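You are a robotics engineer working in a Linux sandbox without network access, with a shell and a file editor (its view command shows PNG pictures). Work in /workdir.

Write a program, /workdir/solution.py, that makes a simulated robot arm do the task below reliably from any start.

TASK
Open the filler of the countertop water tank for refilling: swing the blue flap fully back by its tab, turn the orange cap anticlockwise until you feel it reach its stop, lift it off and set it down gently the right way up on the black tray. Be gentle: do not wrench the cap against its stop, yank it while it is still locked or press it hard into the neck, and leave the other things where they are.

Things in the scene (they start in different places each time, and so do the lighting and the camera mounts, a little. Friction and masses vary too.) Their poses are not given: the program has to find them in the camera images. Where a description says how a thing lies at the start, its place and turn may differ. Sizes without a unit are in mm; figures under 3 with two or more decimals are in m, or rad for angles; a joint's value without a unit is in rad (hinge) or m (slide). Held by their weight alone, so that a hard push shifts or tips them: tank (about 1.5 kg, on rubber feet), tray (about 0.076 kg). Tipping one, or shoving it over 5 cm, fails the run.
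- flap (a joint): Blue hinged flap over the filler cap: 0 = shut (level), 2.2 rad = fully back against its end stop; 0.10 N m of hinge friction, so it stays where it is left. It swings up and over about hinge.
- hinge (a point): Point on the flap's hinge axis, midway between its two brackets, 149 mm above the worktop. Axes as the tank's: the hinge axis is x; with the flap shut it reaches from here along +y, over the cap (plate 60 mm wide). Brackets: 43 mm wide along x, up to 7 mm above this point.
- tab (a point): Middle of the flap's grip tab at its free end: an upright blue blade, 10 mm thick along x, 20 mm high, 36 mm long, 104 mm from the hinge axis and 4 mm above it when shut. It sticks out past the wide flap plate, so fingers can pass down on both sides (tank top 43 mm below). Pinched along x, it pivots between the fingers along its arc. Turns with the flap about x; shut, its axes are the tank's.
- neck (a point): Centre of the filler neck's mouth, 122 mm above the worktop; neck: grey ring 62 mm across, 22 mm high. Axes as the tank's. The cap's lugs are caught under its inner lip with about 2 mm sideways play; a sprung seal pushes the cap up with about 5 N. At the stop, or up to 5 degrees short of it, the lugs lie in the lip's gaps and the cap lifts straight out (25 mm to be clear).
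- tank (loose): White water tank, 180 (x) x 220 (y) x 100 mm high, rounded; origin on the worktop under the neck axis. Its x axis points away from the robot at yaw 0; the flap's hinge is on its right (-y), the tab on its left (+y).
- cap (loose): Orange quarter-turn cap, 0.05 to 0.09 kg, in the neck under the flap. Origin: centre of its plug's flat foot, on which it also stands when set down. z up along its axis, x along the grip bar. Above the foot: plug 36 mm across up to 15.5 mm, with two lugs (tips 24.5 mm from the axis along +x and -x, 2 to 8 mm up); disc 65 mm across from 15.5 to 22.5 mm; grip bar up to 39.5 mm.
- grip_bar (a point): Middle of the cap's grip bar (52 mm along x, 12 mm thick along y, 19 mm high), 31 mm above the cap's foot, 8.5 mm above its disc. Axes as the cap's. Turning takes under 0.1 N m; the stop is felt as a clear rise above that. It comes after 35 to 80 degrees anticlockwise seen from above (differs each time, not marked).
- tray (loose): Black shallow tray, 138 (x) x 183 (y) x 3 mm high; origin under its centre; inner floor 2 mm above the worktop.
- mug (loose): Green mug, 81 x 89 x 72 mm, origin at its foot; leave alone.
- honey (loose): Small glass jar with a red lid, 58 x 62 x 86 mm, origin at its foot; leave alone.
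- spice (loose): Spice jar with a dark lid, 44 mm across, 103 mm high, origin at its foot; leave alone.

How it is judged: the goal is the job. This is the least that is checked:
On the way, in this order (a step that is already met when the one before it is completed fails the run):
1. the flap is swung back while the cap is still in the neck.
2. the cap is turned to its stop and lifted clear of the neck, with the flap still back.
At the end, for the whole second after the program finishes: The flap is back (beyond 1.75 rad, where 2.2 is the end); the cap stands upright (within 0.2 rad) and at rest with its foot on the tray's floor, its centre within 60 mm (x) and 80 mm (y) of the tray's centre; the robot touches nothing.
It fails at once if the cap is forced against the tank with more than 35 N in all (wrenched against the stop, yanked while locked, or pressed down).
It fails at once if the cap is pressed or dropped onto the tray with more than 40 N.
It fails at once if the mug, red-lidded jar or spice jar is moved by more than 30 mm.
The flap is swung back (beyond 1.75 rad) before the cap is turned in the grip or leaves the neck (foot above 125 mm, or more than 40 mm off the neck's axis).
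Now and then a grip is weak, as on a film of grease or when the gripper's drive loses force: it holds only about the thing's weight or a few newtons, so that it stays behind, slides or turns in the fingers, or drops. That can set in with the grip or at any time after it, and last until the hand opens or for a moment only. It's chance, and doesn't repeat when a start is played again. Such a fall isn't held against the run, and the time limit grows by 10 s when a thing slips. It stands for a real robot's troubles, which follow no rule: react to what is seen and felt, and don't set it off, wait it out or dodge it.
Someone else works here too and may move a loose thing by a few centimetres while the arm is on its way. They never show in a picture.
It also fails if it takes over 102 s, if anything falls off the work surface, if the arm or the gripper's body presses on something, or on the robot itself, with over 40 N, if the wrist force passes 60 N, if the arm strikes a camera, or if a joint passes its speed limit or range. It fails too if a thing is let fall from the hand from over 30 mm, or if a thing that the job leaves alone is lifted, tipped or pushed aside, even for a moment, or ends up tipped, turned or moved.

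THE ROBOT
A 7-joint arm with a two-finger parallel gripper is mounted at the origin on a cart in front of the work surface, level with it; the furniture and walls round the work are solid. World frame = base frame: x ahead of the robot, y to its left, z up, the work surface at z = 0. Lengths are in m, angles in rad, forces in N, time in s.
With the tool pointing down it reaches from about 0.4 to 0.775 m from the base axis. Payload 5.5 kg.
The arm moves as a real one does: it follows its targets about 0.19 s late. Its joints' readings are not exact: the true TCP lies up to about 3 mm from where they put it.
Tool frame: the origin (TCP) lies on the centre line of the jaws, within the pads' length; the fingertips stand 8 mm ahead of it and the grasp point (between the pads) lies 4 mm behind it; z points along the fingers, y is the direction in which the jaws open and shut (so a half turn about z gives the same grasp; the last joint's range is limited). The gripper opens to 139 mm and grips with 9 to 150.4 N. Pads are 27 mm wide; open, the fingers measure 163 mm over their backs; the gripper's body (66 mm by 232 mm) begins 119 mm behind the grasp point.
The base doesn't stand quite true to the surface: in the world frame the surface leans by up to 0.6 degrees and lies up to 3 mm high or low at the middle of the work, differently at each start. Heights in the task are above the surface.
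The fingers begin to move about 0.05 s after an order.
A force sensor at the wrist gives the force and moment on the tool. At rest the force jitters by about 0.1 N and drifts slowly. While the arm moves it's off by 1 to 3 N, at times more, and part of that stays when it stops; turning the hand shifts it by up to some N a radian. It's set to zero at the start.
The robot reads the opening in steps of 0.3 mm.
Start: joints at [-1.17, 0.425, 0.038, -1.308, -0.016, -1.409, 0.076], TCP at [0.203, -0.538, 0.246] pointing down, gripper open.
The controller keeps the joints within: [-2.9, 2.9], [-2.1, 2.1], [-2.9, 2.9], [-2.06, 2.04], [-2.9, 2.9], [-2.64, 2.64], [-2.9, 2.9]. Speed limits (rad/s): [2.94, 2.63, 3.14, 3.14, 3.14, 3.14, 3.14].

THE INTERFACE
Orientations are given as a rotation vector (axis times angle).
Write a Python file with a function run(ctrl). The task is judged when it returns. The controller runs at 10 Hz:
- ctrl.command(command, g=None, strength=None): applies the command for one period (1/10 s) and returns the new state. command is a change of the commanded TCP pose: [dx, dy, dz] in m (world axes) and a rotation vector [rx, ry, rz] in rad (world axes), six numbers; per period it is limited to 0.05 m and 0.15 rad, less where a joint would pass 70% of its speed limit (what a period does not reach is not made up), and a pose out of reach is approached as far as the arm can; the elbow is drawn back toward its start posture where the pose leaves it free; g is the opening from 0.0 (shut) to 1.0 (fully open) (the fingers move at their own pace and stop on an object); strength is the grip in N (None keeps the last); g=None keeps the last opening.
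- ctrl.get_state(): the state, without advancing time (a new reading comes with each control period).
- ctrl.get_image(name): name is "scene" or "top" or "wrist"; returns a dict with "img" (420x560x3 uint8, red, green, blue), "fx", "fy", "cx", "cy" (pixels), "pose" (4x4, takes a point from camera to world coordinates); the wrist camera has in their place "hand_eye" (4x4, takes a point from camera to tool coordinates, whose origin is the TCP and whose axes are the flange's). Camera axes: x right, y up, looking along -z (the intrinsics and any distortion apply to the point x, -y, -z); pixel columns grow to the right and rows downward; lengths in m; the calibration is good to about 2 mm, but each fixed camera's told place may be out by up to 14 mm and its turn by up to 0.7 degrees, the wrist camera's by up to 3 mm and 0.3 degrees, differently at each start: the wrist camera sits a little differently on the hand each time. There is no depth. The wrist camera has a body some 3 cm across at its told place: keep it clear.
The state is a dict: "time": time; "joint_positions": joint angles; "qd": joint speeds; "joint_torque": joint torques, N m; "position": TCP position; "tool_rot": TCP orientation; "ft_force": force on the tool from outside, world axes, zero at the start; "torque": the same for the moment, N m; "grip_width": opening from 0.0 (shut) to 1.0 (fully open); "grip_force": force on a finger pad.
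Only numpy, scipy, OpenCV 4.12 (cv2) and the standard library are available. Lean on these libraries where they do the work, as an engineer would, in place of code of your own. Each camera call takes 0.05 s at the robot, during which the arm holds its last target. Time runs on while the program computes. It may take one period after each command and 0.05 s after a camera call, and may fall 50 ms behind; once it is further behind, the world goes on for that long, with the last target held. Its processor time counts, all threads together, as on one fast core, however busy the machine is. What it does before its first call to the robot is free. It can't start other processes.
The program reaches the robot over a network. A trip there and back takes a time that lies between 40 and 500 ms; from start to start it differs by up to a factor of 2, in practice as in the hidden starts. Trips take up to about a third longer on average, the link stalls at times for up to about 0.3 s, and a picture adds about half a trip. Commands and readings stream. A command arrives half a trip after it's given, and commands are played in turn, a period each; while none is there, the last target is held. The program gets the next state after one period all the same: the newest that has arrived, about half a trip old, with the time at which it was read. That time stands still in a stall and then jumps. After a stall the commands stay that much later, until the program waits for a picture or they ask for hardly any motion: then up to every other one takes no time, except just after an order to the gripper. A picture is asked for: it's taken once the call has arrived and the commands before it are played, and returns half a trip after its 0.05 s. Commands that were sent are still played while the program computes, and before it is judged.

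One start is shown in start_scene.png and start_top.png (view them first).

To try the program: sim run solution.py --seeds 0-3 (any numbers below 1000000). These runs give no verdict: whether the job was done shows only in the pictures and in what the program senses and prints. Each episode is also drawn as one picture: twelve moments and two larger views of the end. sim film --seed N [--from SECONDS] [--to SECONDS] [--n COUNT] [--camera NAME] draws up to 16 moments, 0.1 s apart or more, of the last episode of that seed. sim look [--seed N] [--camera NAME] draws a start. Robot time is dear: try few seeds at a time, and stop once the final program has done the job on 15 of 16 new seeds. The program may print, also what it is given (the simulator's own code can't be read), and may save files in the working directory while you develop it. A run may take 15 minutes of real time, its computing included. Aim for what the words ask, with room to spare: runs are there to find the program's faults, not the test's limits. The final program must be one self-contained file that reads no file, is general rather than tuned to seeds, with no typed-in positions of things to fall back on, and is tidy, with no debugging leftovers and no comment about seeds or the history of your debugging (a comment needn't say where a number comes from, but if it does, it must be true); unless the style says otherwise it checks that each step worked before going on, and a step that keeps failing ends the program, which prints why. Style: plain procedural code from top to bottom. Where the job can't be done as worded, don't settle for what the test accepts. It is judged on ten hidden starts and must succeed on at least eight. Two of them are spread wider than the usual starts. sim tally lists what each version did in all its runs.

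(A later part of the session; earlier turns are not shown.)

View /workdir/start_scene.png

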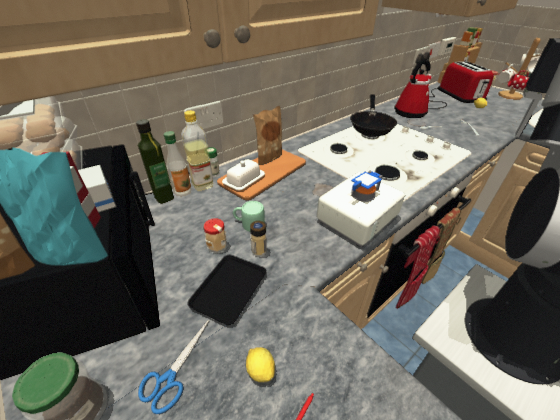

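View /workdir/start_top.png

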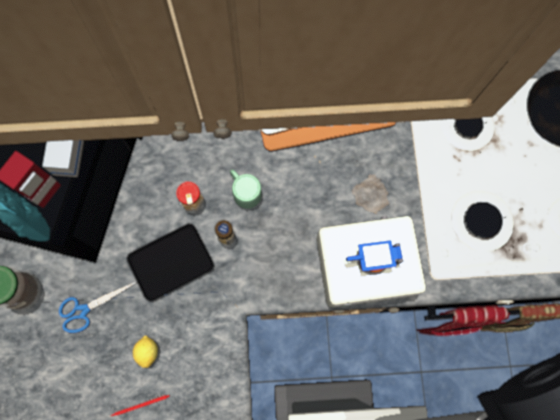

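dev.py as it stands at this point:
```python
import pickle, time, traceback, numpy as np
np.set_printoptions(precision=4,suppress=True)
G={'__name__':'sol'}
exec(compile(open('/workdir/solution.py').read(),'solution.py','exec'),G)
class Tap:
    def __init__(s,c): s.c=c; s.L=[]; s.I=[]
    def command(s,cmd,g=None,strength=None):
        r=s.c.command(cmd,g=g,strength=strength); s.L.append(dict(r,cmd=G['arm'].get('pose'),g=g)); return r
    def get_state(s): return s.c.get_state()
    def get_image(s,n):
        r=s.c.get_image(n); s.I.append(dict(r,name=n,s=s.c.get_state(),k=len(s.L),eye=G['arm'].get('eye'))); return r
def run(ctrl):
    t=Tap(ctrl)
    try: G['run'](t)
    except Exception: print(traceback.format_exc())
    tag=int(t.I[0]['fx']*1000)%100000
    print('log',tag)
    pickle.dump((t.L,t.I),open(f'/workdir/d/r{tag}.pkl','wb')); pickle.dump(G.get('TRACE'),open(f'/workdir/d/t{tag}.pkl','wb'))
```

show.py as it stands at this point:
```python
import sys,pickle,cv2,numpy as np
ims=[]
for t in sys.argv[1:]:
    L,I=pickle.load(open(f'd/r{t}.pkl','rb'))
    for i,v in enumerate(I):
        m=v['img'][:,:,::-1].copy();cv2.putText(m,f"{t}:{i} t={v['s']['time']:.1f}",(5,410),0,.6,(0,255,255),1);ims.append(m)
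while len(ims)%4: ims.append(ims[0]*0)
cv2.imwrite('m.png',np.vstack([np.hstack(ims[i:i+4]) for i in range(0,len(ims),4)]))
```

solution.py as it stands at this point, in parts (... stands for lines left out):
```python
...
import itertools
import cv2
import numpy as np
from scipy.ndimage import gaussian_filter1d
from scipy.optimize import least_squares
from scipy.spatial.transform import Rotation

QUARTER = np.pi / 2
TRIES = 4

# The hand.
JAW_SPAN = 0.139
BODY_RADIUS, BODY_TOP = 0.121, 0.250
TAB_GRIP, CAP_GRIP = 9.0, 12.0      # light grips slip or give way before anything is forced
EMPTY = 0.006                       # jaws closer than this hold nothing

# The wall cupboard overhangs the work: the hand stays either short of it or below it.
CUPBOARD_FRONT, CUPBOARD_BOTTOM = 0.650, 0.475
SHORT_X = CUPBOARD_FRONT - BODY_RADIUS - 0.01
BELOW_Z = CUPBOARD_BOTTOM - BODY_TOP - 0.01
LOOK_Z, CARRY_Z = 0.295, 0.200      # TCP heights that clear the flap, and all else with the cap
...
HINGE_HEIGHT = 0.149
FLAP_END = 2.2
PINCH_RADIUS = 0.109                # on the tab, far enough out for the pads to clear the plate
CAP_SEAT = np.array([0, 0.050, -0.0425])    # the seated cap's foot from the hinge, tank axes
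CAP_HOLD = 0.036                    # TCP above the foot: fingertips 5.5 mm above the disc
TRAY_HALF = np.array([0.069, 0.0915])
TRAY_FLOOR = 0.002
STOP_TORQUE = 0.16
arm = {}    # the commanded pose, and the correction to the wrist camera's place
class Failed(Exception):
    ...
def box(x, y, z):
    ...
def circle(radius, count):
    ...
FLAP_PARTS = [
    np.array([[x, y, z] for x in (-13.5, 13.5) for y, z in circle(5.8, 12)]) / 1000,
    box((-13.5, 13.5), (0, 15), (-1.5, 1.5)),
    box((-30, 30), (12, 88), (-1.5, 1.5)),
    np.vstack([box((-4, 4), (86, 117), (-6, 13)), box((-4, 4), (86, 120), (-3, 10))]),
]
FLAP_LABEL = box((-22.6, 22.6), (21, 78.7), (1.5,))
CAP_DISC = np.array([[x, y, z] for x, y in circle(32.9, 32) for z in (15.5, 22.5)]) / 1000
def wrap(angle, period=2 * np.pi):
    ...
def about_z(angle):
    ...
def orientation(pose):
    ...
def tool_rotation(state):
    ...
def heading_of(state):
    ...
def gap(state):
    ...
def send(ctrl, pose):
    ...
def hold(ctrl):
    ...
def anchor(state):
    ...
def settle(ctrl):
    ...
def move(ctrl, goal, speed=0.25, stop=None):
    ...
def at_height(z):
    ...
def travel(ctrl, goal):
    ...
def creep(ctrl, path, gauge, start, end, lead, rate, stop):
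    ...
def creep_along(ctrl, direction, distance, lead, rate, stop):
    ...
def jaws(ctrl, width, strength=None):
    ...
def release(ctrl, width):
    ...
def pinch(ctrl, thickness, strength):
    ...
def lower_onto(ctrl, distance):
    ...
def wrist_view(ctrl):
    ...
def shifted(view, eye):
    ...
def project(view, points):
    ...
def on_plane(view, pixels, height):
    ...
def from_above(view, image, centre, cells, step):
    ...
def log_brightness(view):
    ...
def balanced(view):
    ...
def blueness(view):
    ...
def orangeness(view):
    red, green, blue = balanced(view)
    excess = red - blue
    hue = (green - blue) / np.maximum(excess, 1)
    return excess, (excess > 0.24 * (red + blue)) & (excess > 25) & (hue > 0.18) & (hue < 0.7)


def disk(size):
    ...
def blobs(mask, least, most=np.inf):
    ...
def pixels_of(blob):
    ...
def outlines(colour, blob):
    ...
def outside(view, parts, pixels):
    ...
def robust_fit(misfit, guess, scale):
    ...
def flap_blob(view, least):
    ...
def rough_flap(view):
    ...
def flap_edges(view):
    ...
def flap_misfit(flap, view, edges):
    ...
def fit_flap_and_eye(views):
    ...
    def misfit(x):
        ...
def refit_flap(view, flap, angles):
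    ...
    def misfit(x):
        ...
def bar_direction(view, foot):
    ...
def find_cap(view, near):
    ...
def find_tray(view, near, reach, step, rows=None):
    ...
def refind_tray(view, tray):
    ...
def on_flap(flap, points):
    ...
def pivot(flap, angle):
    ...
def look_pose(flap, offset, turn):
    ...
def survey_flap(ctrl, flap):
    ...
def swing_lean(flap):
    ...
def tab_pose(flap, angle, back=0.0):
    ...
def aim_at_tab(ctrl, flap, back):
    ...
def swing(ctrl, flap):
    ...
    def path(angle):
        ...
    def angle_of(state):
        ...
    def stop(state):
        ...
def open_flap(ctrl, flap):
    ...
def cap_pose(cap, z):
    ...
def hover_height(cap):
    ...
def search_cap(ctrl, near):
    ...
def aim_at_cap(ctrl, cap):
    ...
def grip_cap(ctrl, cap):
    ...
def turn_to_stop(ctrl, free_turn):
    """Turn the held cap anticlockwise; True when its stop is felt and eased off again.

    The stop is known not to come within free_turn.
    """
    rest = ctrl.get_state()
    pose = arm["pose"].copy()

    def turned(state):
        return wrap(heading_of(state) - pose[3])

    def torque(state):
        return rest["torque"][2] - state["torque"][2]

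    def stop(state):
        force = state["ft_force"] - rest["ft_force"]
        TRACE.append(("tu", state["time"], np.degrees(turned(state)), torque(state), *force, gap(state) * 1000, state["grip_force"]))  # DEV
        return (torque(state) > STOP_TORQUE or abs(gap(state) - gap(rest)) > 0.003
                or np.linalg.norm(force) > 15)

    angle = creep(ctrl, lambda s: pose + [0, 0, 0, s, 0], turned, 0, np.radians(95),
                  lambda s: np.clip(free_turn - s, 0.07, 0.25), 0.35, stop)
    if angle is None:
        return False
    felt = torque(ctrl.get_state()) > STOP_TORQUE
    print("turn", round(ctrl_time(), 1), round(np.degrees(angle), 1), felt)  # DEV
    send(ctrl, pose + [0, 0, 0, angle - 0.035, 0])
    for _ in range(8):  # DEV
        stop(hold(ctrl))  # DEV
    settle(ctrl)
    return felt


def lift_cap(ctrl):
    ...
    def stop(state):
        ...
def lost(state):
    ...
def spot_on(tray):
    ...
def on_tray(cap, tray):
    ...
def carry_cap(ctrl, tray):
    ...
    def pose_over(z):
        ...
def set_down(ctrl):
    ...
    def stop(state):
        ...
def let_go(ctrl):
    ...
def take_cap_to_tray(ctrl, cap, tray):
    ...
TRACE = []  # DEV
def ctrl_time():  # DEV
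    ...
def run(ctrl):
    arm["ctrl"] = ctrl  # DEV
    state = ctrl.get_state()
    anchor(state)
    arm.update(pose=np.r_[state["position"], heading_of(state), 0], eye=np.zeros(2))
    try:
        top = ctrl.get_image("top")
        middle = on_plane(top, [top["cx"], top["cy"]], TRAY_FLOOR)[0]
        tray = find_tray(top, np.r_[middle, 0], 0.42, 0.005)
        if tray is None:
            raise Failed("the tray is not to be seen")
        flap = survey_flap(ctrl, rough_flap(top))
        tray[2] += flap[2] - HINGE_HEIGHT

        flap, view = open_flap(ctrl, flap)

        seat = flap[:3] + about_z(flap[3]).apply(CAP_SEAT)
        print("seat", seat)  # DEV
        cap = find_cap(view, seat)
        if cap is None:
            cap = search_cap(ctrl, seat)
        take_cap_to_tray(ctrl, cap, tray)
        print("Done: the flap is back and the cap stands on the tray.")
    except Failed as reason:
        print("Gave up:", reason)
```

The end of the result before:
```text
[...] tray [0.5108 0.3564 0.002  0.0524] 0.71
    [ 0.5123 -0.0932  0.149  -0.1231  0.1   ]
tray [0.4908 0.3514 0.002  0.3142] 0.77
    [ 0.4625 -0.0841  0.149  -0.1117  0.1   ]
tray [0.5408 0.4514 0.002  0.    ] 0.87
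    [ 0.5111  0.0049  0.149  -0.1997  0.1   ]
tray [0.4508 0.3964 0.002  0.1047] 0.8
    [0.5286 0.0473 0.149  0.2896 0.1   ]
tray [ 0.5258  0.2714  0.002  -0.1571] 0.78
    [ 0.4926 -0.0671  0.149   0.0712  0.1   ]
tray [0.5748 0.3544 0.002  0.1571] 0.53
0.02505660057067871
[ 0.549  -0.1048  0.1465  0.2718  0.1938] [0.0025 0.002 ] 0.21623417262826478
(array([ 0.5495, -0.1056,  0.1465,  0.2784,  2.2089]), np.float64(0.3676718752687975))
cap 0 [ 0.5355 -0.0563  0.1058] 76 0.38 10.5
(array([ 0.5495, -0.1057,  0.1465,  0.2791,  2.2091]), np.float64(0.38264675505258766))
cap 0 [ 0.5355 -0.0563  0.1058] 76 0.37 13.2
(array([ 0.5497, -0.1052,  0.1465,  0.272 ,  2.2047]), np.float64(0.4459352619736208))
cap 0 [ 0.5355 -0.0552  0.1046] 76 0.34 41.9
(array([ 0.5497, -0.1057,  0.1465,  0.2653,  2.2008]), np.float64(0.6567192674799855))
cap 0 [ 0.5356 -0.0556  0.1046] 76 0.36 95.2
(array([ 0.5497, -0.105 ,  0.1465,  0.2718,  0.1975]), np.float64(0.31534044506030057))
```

```bash
cd /workdir; cat > tr.py <<'E'
import sys,pickle
T=pickle.load(open(f'd/t{sys.argv[1]}.pkl','rb'))
for r in T:
    if r[0] in sys.argv[2].split(','): print(r[0],' '.join(f'{x:7.2f}' for x in r[1:]))
E
sim run dev.py --seeds 1 | tee out.txt; T=$(awk '/log [0-9]/{print $2}' out.txt); python3 show.py $T; python3 tr.py $T tu,li,se
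```

View /workdir/m.png

```text
seed 1: ran (42.88 s)
  peaks (forces smoothed over 0.04 s; joint_speed as a share of its limit): {'wrist_N': 13.48, 'joint_speed': 0.43}
  printed:
    tray [0.5658 0.3664 0.002  0.1571] 0.84
    survey 5.6 [ 0.5485 -0.1041  0.1462  0.2721  0.1918] [0.0018 0.0022] 0.22
    hover 7.2 [ 0.5493 -0.1043  0.1462  0.2718  0.2003] 0.31 0.0013 0.15
    pinch 9.1 12.1 8.9 [-0.3  0.3  1. ]
    swing 14.6 None 0.0126773612112473
    after 17.2 [ 0.5489 -0.1051  0.1462  0.281   2.1907] 0.42
    seat [ 0.535  -0.0571  0.1037]
    cap 17.2 [ 0.5348 -0.0558  0.1053] 76 0.33 45.3
    cap 19.4 [ 0.535  -0.0563  0.1069] 75 0.55 12.2
    pinch 21.3 11.9 12.0 [-1.1 -2.2  4. ]
    turn 27.0 63.0 True
    lift 30.5 None
    tray [ 0.5778  0.3514 -0.0008  0.1571] 0.4
    tray [ 0.5778  0.3514 -0.0008  0.1571] 0.3
    set 39.2 0.024518631816210584
    tray [ 0.5778  0.3514 -0.0008  0.1571] 0.33
    cap 41.5 [0.5502 0.3451 0.0083] 90 0.47 68.5
    Done: the flap is back and the cap stands on the tray.
    log 82045
seed 1 drawn, picture: /workdir/pics/film_4_1.png
1 run
tu   21.28   -0.00    0.00    0.00    0.00    0.00   11.85   12.00
tu   21.39    0.01   -0.00   -0.07    0.03    0.16   11.85   12.00
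tu   21.49    0.02    0.00    0.04    0.22    0.22   11.85   12.00
tu   21.59    0.40    0.01    0.53    0.70    0.46   11.85   12.00
tu   21.69    1.29    0.02    0.73    1.41    0.73   11.85   12.00
tu   21.79    2.68    0.02    0.76    2.14    0.45   11.85   12.00
tu   21.89    4.42    0.03   -0.11    2.00    0.44   11.85   12.00
tu   21.99    6.31    0.04    0.13    2.35    0.22   11.85   12.00
tu   22.09    8.28    0.02    0.71    2.75    0.29   11.85   12.00
tu   22.18   10.10    0.03    0.54    2.78    0.10   11.85   12.00
tu   22.29   12.27    0.03    0.78    2.58    0.35   11.85   12.00
tu   22.38   14.10    0.03    0.60    2.42    0.23   11.85   12.00
tu   22.49   16.28    0.03    0.58    2.22    0.61   11.85   12.00
tu   22.59   18.28    0.02    1.11    3.01    0.65   11.85   12.00
tu   22.69   20.29    0.02    1.12    2.18    0.56   11.85   12.00
tu   22.79   22.29    0.02    0.83    2.68    0.27   11.85   12.00
tu   22.89   24.24    0.02    1.30    2.93    0.11   11.85   12.00
tu   22.99   25.91    0.03    1.14    3.07    0.33   11.85   12.00
tu   23.09   27.19    0.03    0.76    3.74   -0.15   11.85   12.00
tu   23.19   28.28    0.02    1.23    3.30    0.13   11.85   12.00
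tu   23.29   29.21    0.02    1.11    3.25    0.45   11.85   12.00
tu   23.39   30.09    0.03    0.92    3.19    0.19   11.85   12.00
tu   23.48   30.93    0.03    1.07    3.13    0.16   11.85   12.00
tu   23.58   31.87    0.03    0.77    3.35    0.26   11.85   12.00
tu   23.69   32.86    0.02    1.32    3.29    0.04   11.85   12.00
tu   23.79   33.76    0.03    1.31    2.95    0.27   11.85   12.00
tu   23.89   34.66    0.02    1.38    3.08    0.14   11.85   12.00
tu   23.98   35.51    0.02    1.51    3.51    0.25   11.85   12.00
tu   24.09   36.52    0.02    1.20    3.08    0.10   11.85   12.00
tu   24.18   37.36    0.02    1.24    3.01    0.58   11.85   12.00
tu   24.29   38.34    0.02    1.63    2.93    0.42   11.85   12.00
tu   24.38   39.18    0.02    1.33    2.96   -0.07   11.85   12.00
tu   24.49   40.17    0.01    1.85    3.10   -0.02   11.85   12.00
tu   24.59   41.08    0.02    1.40    2.86    0.02   11.85   12.00
tu   24.68   41.92    0.02    1.62    3.19    0.18   11.85   12.00
tu   24.78   42.84    0.01    1.64    3.26   -0.14   11.85   12.00
tu   24.89   43.83    0.01    1.59    2.94    0.05   11.85   12.00
tu   24.98   44.66    0.01    1.67    2.95   -0.14   11.85   12.00
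tu   25.09   45.64    0.01    1.91    3.13    0.35   11.85   12.00
tu   25.19   46.56    0.01    1.80    3.02    0.28   11.85   12.00
tu   25.29   47.47    0.01    1.70    3.26    0.36   11.85   12.00
tu   25.38   48.32    0.01    1.38    3.38   -0.04   11.85   12.00
tu   25.48   49.24    0.02    1.55    3.10    0.01   11.85   12.00
tu   25.58   50.16    0.01    1.65    3.34    0.10   11.85   12.00
tu   25.69   51.13    0.01    1.85    3.41    0.04   11.85   12.00
tu   25.79   52.03    0.02    1.52    3.32   -0.08   11.85   12.00
tu   25.89   52.94    0.02    1.69    3.57   -0.02   11.85   12.00
tu   25.99   53.87    0.01    1.55    3.19    0.28   11.85   12.00
tu   26.08   54.72    0.02    2.03    3.32    0.20   11.85   12.00
tu   26.18   55.64    0.02    1.65    3.42    0.06   11.85   12.00
tu   26.29   56.63    0.00    1.81    3.35   -0.01   11.85   12.00
tu   26.39   57.53    0.02    1.54    3.31   -0.06   11.85   12.00
tu   26.49   58.44    0.01    1.64    3.45   -0.18   11.85   12.00
tu   26.59   59.37    0.02    1.54    3.73   -0.19   11.85   12.00
tu   26.69   60.29    0.01    1.41    3.35    0.39   11.85   12.00
tu   26.79   61.21    0.02    1.55    3.49    0.25   11.85   12.00
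tu   26.89   62.12    0.08    0.52    2.75    0.63   11.85   12.00
tu   26.99   63.01    0.30    1.10    3.43    0.38   12.13   12.07
tu   27.19   64.40    0.35    1.23    3.53    0.08   12.40   12.29
tu   27.29   62.88    0.13    1.88    4.39   -1.78   12.13   11.97
tu   27.39   61.81   -0.02    0.15    3.43    0.05   11.85   11.99
tu   27.49   61.33   -0.03   -0.11    2.05   -0.01   11.85   11.99
tu   27.59   61.13   -0.04   -0.09    1.68   -0.04   11.85   12.00
tu   27.68   61.05   -0.04    0.08    1.34    0.32   11.85   12.00
tu   27.79   60.99   -0.04    0.35    1.08    0.32   11.85   12.00
tu   27.89   60.94   -0.05    0.52    0.69    0.17   11.85   12.00
li   27.99  143.06    0.00    0.00    0.00    0.00   11.85   12.00
li   28.09  143.04    0.00    0.14   -0.42    0.01   11.85   12.00
li   28.19  143.09    0.00    0.71    0.34   -0.44   11.85   11.99
li   28.29  143.57    0.00    1.13    0.09   -0.37   11.85   11.99
li   28.39  144.07    0.00    1.44    0.08   -0.57   11.85   11.99
li   28.48  144.46    0.00    1.67    0.24   -0.76   11.85   11.99
li   28.59  144.87    0.00    1.85    0.53   -1.03   11.85   11.99
li   28.69  145.24    0.00    1.99    0.78   -1.34   11.85   11.99
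li   28.79  145.61    0.00    2.32    1.14   -1.41   11.85   11.99
li   28.88  145.95    0.00    2.36    1.27   -1.57   11.85   11.99
li   28.99  146.20    0.00    0.79    2.49   -4.83   11.85   11.99
li   29.08  146.43    0.00    0.90    2.34   -4.95   11.85   11.99
li   29.19  146.99    0.00    0.77    2.51   -5.09   11.85   11.99
li   29.28  147.67    0.00    0.73    2.41   -4.96   11.85   11.99
li   29.39  148.51    0.00    0.75    2.46   -4.86   11.85   11.99
li   29.48  149.21    0.00    0.68    2.37   -4.93   11.85   11.99
li   29.59  150.15    0.00    1.13    2.30   -4.96   11.85   11.99
li   29.69  151.23    0.00    0.90    2.42   -5.18   11.85   11.99
li   29.79  152.52    0.00    0.56    2.37   -5.09   11.85   11.99
li   29.89  154.01    0.00    1.04    2.32   -4.93   11.85   11.99
li   29.99  155.72    0.00    0.97    2.48   -5.03   11.85   11.99
li   30.09  157.72    0.00    0.70    2.49   -5.04   11.85   11.99
li   30.19  160.05    0.00    0.43    2.51   -5.21   11.85   11.99
li   30.29  162.77    0.00    0.78    2.34   -4.65   11.85   11.99
li   30.39  165.88    0.00    0.86    2.81   -4.92   11.85   11.98
li   30.49  168.86    0.00    1.18    2.53   -4.91   11.85   11.98
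se   35.74   60.49    0.00    0.00    0.00    0.00   11.85   11.99
se   35.83   60.45    0.00   -0.09    0.25   -0.00   11.85   11.98
se   35.93   60.37    0.00    0.02    0.03    0.16   11.85   11.99
se   36.04   60.03    0.00   -0.06    0.08    0.32   11.85   11.99
se   36.14   58.88    0.00    0.01    0.03    0.31   11.85   11.99
se   36.23   57.10    0.00    0.10   -0.02    0.14   11.85   11.99
se   36.34   54.50    0.00    0.18   -0.16   -0.16   11.85   11.99
se   36.44   52.09    0.00   -0.22   -0.25   -0.12   11.85   11.99
se   36.54   50.24    0.00   -0.02    0.26   -0.14   11.85   11.99
se   36.63   49.04    0.00   -0.08   -0.04    0.00   11.85   11.99
se   36.74   47.86    0.00    0.18   -0.03    0.11   11.85   11.99
se   36.84   46.85    0.00   -0.03   -0.12   -0.24   11.85   11.99
se   36.93   46.12    0.00    0.05    0.07    0.08   11.85   11.99
se   37.03   45.48    0.00    0.06   -0.21    0.18   11.85   11.99
se   37.14   44.90    0.00    0.15   -0.01    0.03   11.85   11.99
se   37.24   44.45    0.00    0.12   -0.10    0.06   11.85   11.99
se   37.33   44.08    0.00    0.07    0.11    0.10   11.85   11.99
se   37.44   43.62    0.00    0.15    0.08    0.06   11.85   11.99
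se   37.54   43.15    0.00    0.23    0.07   -0.02   11.85   11.99
se   37.63   42.72    0.00    0.24    0.14    0.09   11.85   11.99
se   37.73   42.28    0.00    0.20    0.19   -0.05   11.85   11.99
se   37.84   41.81    0.00    0.15   -0.04    0.24   11.85   11.99
se   37.93   41.40    0.00    0.01    0.15    0.13   11.85   11.99
se   38.03   40.96    0.00    0.05    0.01    0.09   11.85   11.99
se   38.14   40.47    0.00    0.03    0.05    0.23   11.85   11.98
se   38.24   40.03    0.00    0.35    0.04    0.02   11.85   11.99
se   38.34   39.59    0.00    0.29   -0.12    0.13   11.85   11.99
se   38.44   39.14    0.00    0.21    0.14    0.04   11.85   11.99
se   38.53   38.73    0.00    0.33   -0.02    0.09   11.85   11.99
se   38.63   38.28    0.00    0.29    0.10   -0.03   11.85   11.99
se   38.73   37.83    0.00    0.23    0.09    0.27   11.85   11.99
se   38.84   37.35    0.00    0.13   -0.10    0.06   11.85   11.99
se   38.94   36.91    0.00    0.02    0.17    0.15   11.85   11.99
se   39.04   36.47    0.00    0.25    0.25    0.24   11.85   11.99
se   39.14   36.03    0.00   -0.01    0.11    0.17   11.85   11.99
se   39.24   35.66    0.00   -0.47   -0.10    7.16   11.85   12.00
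```

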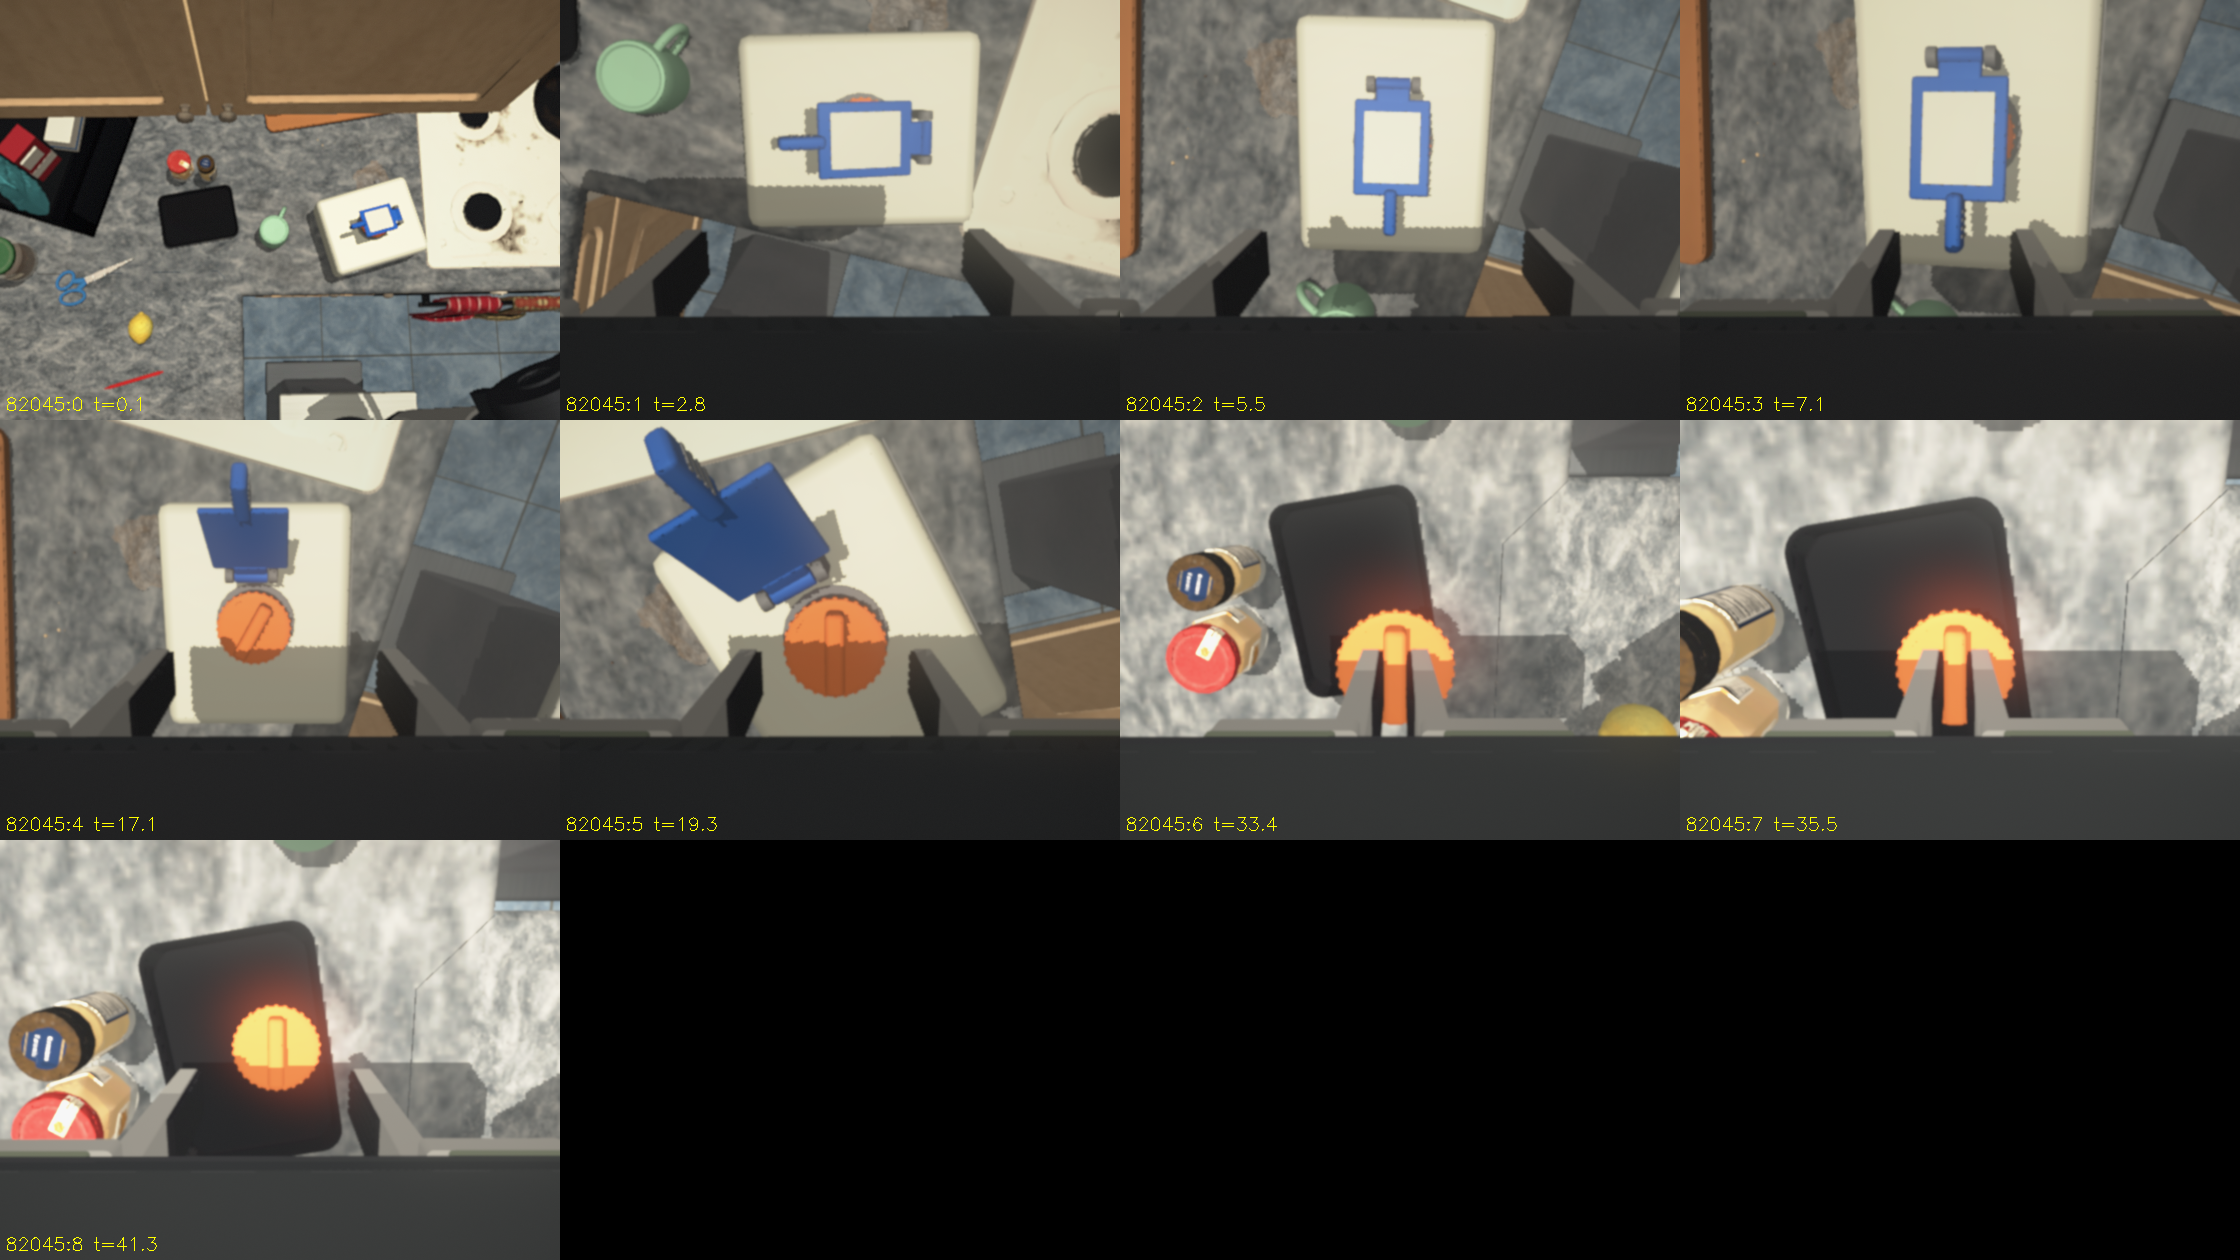

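```bash
cd /workdir; python3 - <<'E'
s=open('solution.py').read()
s=s.replace("""    return excess, (excess > 0.24 * (red + blue)) & (excess > 25) & (hue > 0.18) & (hue < 0.7)
""","""    orange = (excess > 0.24 * (red + blue)) & (excess > 25) & (hue > 0.18) & (hue < 0.7)
    overexposed = (view["img"][:, :, 0] > 235) & (excess > 50) & (hue > 0.18)
    return excess, orange | overexposed
""")
s=s.replace("9.0, 12.0 ","9.0, 10.0 ")
s=s.replace("""    felt = torque(ctrl.get_state()) > STOP_TORQUE
""","""    state = ctrl.get_state()
    felt = torque(state) > STOP_TORQUE
    wind_up = (gap(state) - gap(rest)) / PAD_WIDTH
""").replace("angle - 0.035, 0]","angle - wind_up - 0.025, 0]").replace("JAW_SPAN = 0.139\n","JAW_SPAN, PAD_WIDTH = 0.139, 0.027\n")
s=s.replace("    for _ in range(8):  # DEV\n        stop(hold(ctrl))  # DEV\n","")
open('solution.py','w').write(s)
E
sim run dev.py --seeds 2-7 | tee out.txt
```

```text
seed 2: stopped at 102.01 s: out of time (102.01 s)
  peaks (forces smoothed over 0.04 s; joint_speed as a share of its limit): {'wrist_N': 30.51, 'joint_speed': 0.5}; upsets: ['tray was moved 19 mm at 40.7 s']
  printed:
    tray [ 0.4949  0.4735  0.002  -0.1047] 0.83
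    survey 5.9 [ 0.5047 -0.0629  0.1417 -0.2443  0.2366] [ 0.0029 -0.0005] 0.29
    hover 7.7 [ 0.5043 -0.0632  0.1417 -0.246   0.2356] 0.41 0.0004 0.0
    pinch 9.8 9.9 9.0 [ 2.4 -0.7  0.8]
    swing 15.7 2.2600884045669445 0.009921413121845713
    after 18.7 [ 0.5042 -0.0629  0.1417 -0.2463  2.227 ] 0.53
    seat [ 0.5164 -0.0144  0.0992]
    cap 18.7 [ 0.5168 -0.0139  0.1012] 33 0.56 26.4
    cap 22.6 [ 0.517  -0.0153  0.1021] 32 0.58 38.3
    pinch 24.5 11.9 11.9 [-0.8  2.8  4.6]
    turn 32.9 76.7 True
    lift 36.7 None
    tray [ 0.4949  0.4585 -0.0053 -0.0524] 0.45
    tray [ 0.4949  0.4585 -0.0053 -0.0524] 0.31
    set 47.5 0.02050078690017563
    tray [ 0.4949  0.4585 -0.0053 -0.0524] 0.35
    cap 49.6 [0.4948 0.4567 0.0107] 90 0.47 79.2
    cap 50.9 [0.4946 0.4566 0.0099] 90 0.43 103.5
    pinch 53.3 11.9 10.0 [ 0.2 -0.5  1.5]
    lift 56.0 None
    tray [ 0.4949  0.4585 -0.0053 -0.0524] 0.4
    tray [ 0.4949  0.4585 -0.0053 -0.0524] 0.32
    set 61.1 0.00987602504844401
    tray [ 0.4949  0.4585 -0.0053 -0.0524] 0.36
    cap 63.4 [0.4946 0.4582 0.0104] 90 0.45 72.3
    cap 64.6 [0.4944 0.4579 0.0101] 90 0.5 77.5
    pinch 67.1 11.9 10.0 [-0.1 -0.1  0.2]
    lift 69.9 None
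    tray [ 0.4949  0.4585 -0.0053 -0.0524] 0.4
    tray [ 0.4949  0.4585 -0.0053 -0.0524] 0.32
    set 75.2 0.009700202247633613
    tray [ 0.4949  0.4585 -0.0053 -0.0524] 0.36
    cap 77.4 [0.4947 0.4586 0.0103] 90 0.51 94.9
    cap 78.7 [0.4944 0.4584 0.0105] 90 0.44 83.1
    pinch 81.1 11.9 10.0 [ 0.1 -0.1  0.2]
    lift 83.9 None
    tray [ 0.4949  0.4585 -0.0053 -0.0524] 0.4
    tray [ 0.4949  0.4585 -0.0053 -0.0524] 0.32
    set 89.1 0.00936295987268599
    tray [ 0.4949  0.4585 -0.0053 -0.0524] 0.36
    cap 91.3 [0.4946 0.4586 0.0103] 90 0.49 81.9
    cap 92.5 [0.4943 0.4582 0.0098] 90 0.5 75.6
    pinch 94.9 11.9 10.0 [-0.  -0.1  0.3]
    lift 97.7 None
    tray [ 0.4949  0.4585 -0.0053 -0.0524] 0.4
    tray [ 0.4949  0.4585 -0.0053 -0.0524] 0.32
seed 3: ran (46.47 s)
  peaks (forces smoothed over 0.04 s; joint_speed as a share of its limit): {'wrist_N': 13.81, 'joint_speed': 0.43}; upsets: ['tray was moved 25 mm at 35.4 s']
  printed:
    tray [0.5188 0.4046 0.002  0.1571] 0.84
    survey 6.2 [0.5282 0.0207 0.1435 0.0526 0.1677] [0.0004 0.0008] 0.25
    hover 8.0 [0.5277 0.0202 0.1435 0.0514 0.1723] 0.2 0.0009 0.01
    pinch 10.2 9.9 9.0 [4.5 1.1 1.6]
    swing 16.0 None 0.009921413121845713
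    after 19.0 [0.5281 0.0204 0.1435 0.0372 2.2022] 0.68
    seat [0.5262 0.0704 0.101 ]
    cap 19.0 [0.526  0.0714 0.103 ] 54 0.34 15.2
    cap 21.4 [0.5264 0.0707 0.1042] 54 0.58 13.8
    pinch 23.3 11.9 10.0 [ 0.3 -1.9  4. ]
    turn 30.7 71.4 True
    lift 34.1 None
    tray [ 0.5038  0.4376 -0.0035  0.1571] 0.29
    tray [ 0.5038  0.4346 -0.0035  0.1571] 0.32
    set 42.8 0.023298937830392108
    tray [ 0.5038  0.4376 -0.0035  0.1571] 0.35
    cap 45.0 [0.5036 0.4364 0.0045] 90 0.49 48.0
    Done: the flap is back and the cap stands on the tray.
    log 82045
seed 4: ran (56.27 s, 0.05 s of it while the program computed)
  peaks (forces smoothed over 0.04 s; joint_speed as a share of its limit): {'wrist_N': 43.51, 'joint_speed': 0.41}
  printed:
    tray [0.4558 0.3074 0.002  0.1047] 0.84
    survey 6.2 [ 0.5488  0.0461  0.146  -0.248   0.1215] [0.0008 0.0009] 0.23
    hover 8.1 [ 0.5487  0.0454  0.146  -0.2459  0.1372] 0.28 0.002 0.16
    pinch 10.1 12.4 8.8 [ 5.4  0.3 -0.1]
    swing 15.5 None 0.0126773612112473
    after 18.1 [ 0.5484  0.0454  0.146  -0.2436  2.2059] 0.39
    seat [0.5604 0.0939 0.1035]
    cap 18.1 [0.5609 0.0956 0.104 ] 38 0.35 107.4
    cap 22.5 [0.5614 0.0934 0.1046] 38 0.62 32.0
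    pinch 24.7 15.2 13.6 [ 0.9  1.7 25.7]
    turn 25.4 4.0 True
    lift 27.7 0.0015319186724357392
    cap 29.8 [0.562  0.0936 0.1055] 40 0.67 34.3
    pinch 33.2 30.6 9.9 [-7.4  4.2 19.9]
    cap 35.1 [0.5622 0.0934 0.1058] 40 0.56 38.6
    pinch 37.0 11.9 15.0 [-1.1  1.5 10.1]
    turn 37.5 2.2 False
    cap 40.2 [0.5629 0.0925 0.1054] 42 0.63 28.6
    pinch 44.8 31.1 10.8 [-7.4  3.8 21.7]
    cap 46.8 [0.5629 0.0926 0.1056] 42 0.64 29.4
    pinch 48.8 12.1 13.7 [-0.5  2.1 15.8]
    turn 49.2 1.0 True
    lift 50.2 0.0008749311831738049
    cap 52.2 [0.5636 0.0923 0.1057] 42 0.58 37.5
    pinch 54.1 22.0 10.7 [-6.   3.4 21.3]
    Gave up: the cap could not be brought to the tray
    log 82045
seed 5: ran (46.33 s)
  peaks (forces smoothed over 0.04 s; joint_speed as a share of its limit): {'wrist_N': 22.8, 'joint_speed': 0.41}
  printed:
    tray [ 0.5545  0.3559  0.002  -0.0524] 0.81
    survey 5.9 [ 0.5272 -0.1018  0.1397 -0.1297  0.238 ] [-0.0017 -0.0005] 0.27
    hover 7.6 [ 0.5269 -0.1018  0.1397 -0.1289  0.2564] 0.3 0.0021 0.04
    pinch 9.7 10.2 9.0 [ 3.8 -0.2  1. ]
    swing 15.7 2.2712228890773782 0.010197007930785871
    after 18.9 [ 0.5278 -0.1022  0.1397 -0.134   2.2161] 0.49
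    seat [ 0.5345 -0.0526  0.0972]
    cap 18.9 [ 0.5341 -0.051   0.0988] 39 0.37 22.8
    cap 21.3 [ 0.5344 -0.0518  0.1   ] 38 0.56 22.8
    pinch 23.3 11.9 11.4 [-1.5  0.5 13.3]
    turn 31.1 74.1 True
    lift 34.5 None
    tray [ 0.5575  0.3589 -0.0073  0.    ] 0.41
    tray [ 0.5575  0.3559 -0.0073  0.    ] 0.34
    set 42.6 0.01921015199675906
    tray [ 0.5575  0.3559 -0.0073  0.    ] 0.39
    cap 44.9 [0.5292 0.3563 0.0072] 90 0.49 37.9
    Done: the flap is back and the cap stands on the tray.
    log 82045
seed 6: ran (46.67 s)
  peaks (forces smoothed over 0.04 s; joint_speed as a share of its limit): {'wrist_N': 17.19, 'joint_speed': 0.42}
  printed:
    tray [0.5041 0.3348 0.002  0.3665] 0.86
    survey 6.0 [ 0.4854 -0.1002  0.1492 -0.0725  0.1457] [ 0.0009 -0.0003] 0.21
    hover 7.7 [ 0.4848 -0.1007  0.1492 -0.0727  0.1734] 0.24 0.0032 0.0
    pinch 9.8 9.9 9.0 [ 7.  -0.4  1.2]
    swing 16.7 None 0.009921413121845713
    after 20.0 [ 0.4856 -0.1007  0.1492 -0.0677  2.1816] 0.56
    seat [ 0.489  -0.0508  0.1067]
    cap 20.0 [ 0.4891 -0.0493  0.1086] 54 0.38 52.1
    cap 21.9 [ 0.4892 -0.05    0.1091] 54 0.55 28.9
    pinch 23.8 11.9 10.0 [0.2 0.4 4.5]
    turn 30.1 63.6 True
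    lift 33.5 None
    tray [0.5041 0.3408 0.0022 0.3665] 0.37
    tray [0.5041 0.3408 0.0022 0.3665] 0.33
    set 42.8 0.02433204684925462
    tray [0.5041 0.3408 0.0022 0.3665] 0.37
    cap 45.2 [0.5038 0.3386 0.0124] 90 0.5 67.7
    Done: the flap is back and the cap stands on the tray.
    log 82045
seed 7: ran (43.3 s)
  peaks (forces smoothed over 0.04 s; joint_speed as a share of its limit): {'wrist_N': 19.04, 'joint_speed': 0.41}
  printed:
    tray [0.5572 0.4201 0.002  0.    ] 0.86
    survey 6.0 [ 0.5316 -0.0209  0.1451 -0.1601  0.1451] [0.0017 0.001 ] 0.26
    hover 7.9 [ 0.5313 -0.0216  0.1451 -0.1575  0.1699] 0.28 0.003 0.06
    pinch 9.9 10.5 9.0 [ 4.1 -1.1 -1. ]
    swing 17.2 None 0.01047260273972603
    after 20.1 [ 0.5313 -0.0221  0.1451 -0.1638  2.2036] 0.44
    seat [0.5394 0.0273 0.1026]
    cap 20.1 [0.5395 0.0287 0.1048] 69 0.34 20.5
    cap 22.3 [0.5396 0.0283 0.1056] 69 0.57 14.9
    pinch 24.2 11.9 10.0 [-0.7 -0.5  3.2]
    turn 28.1 43.8 True
    lift 31.4 None
    tray [ 0.5542  0.4171 -0.0019  0.    ] 0.41
    tray [ 0.5572  0.4171 -0.0019  0.    ] 0.33
    set 39.7 0.021257391206715603
    tray [ 0.5572  0.4171 -0.0019  0.    ] 0.36
    cap 41.9 [0.5258 0.4153 0.0107] 90 0.52 26.8
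    Done: the flap is back and the cap stands on the tray.
    log 82045
seed 2 drawn, picture: /workdir/pics/film_10_2.png
seed 3 drawn, picture: /workdir/pics/film_10_3.png
seed 4 drawn, picture: /workdir/pics/film_10_4.png
seed 5 drawn, picture: /workdir/pics/film_10_5.png
seed 6 drawn, picture: /workdir/pics/film_10_6.png
seed 7 drawn, picture: /workdir/pics/film_10_7.png
6 run
```

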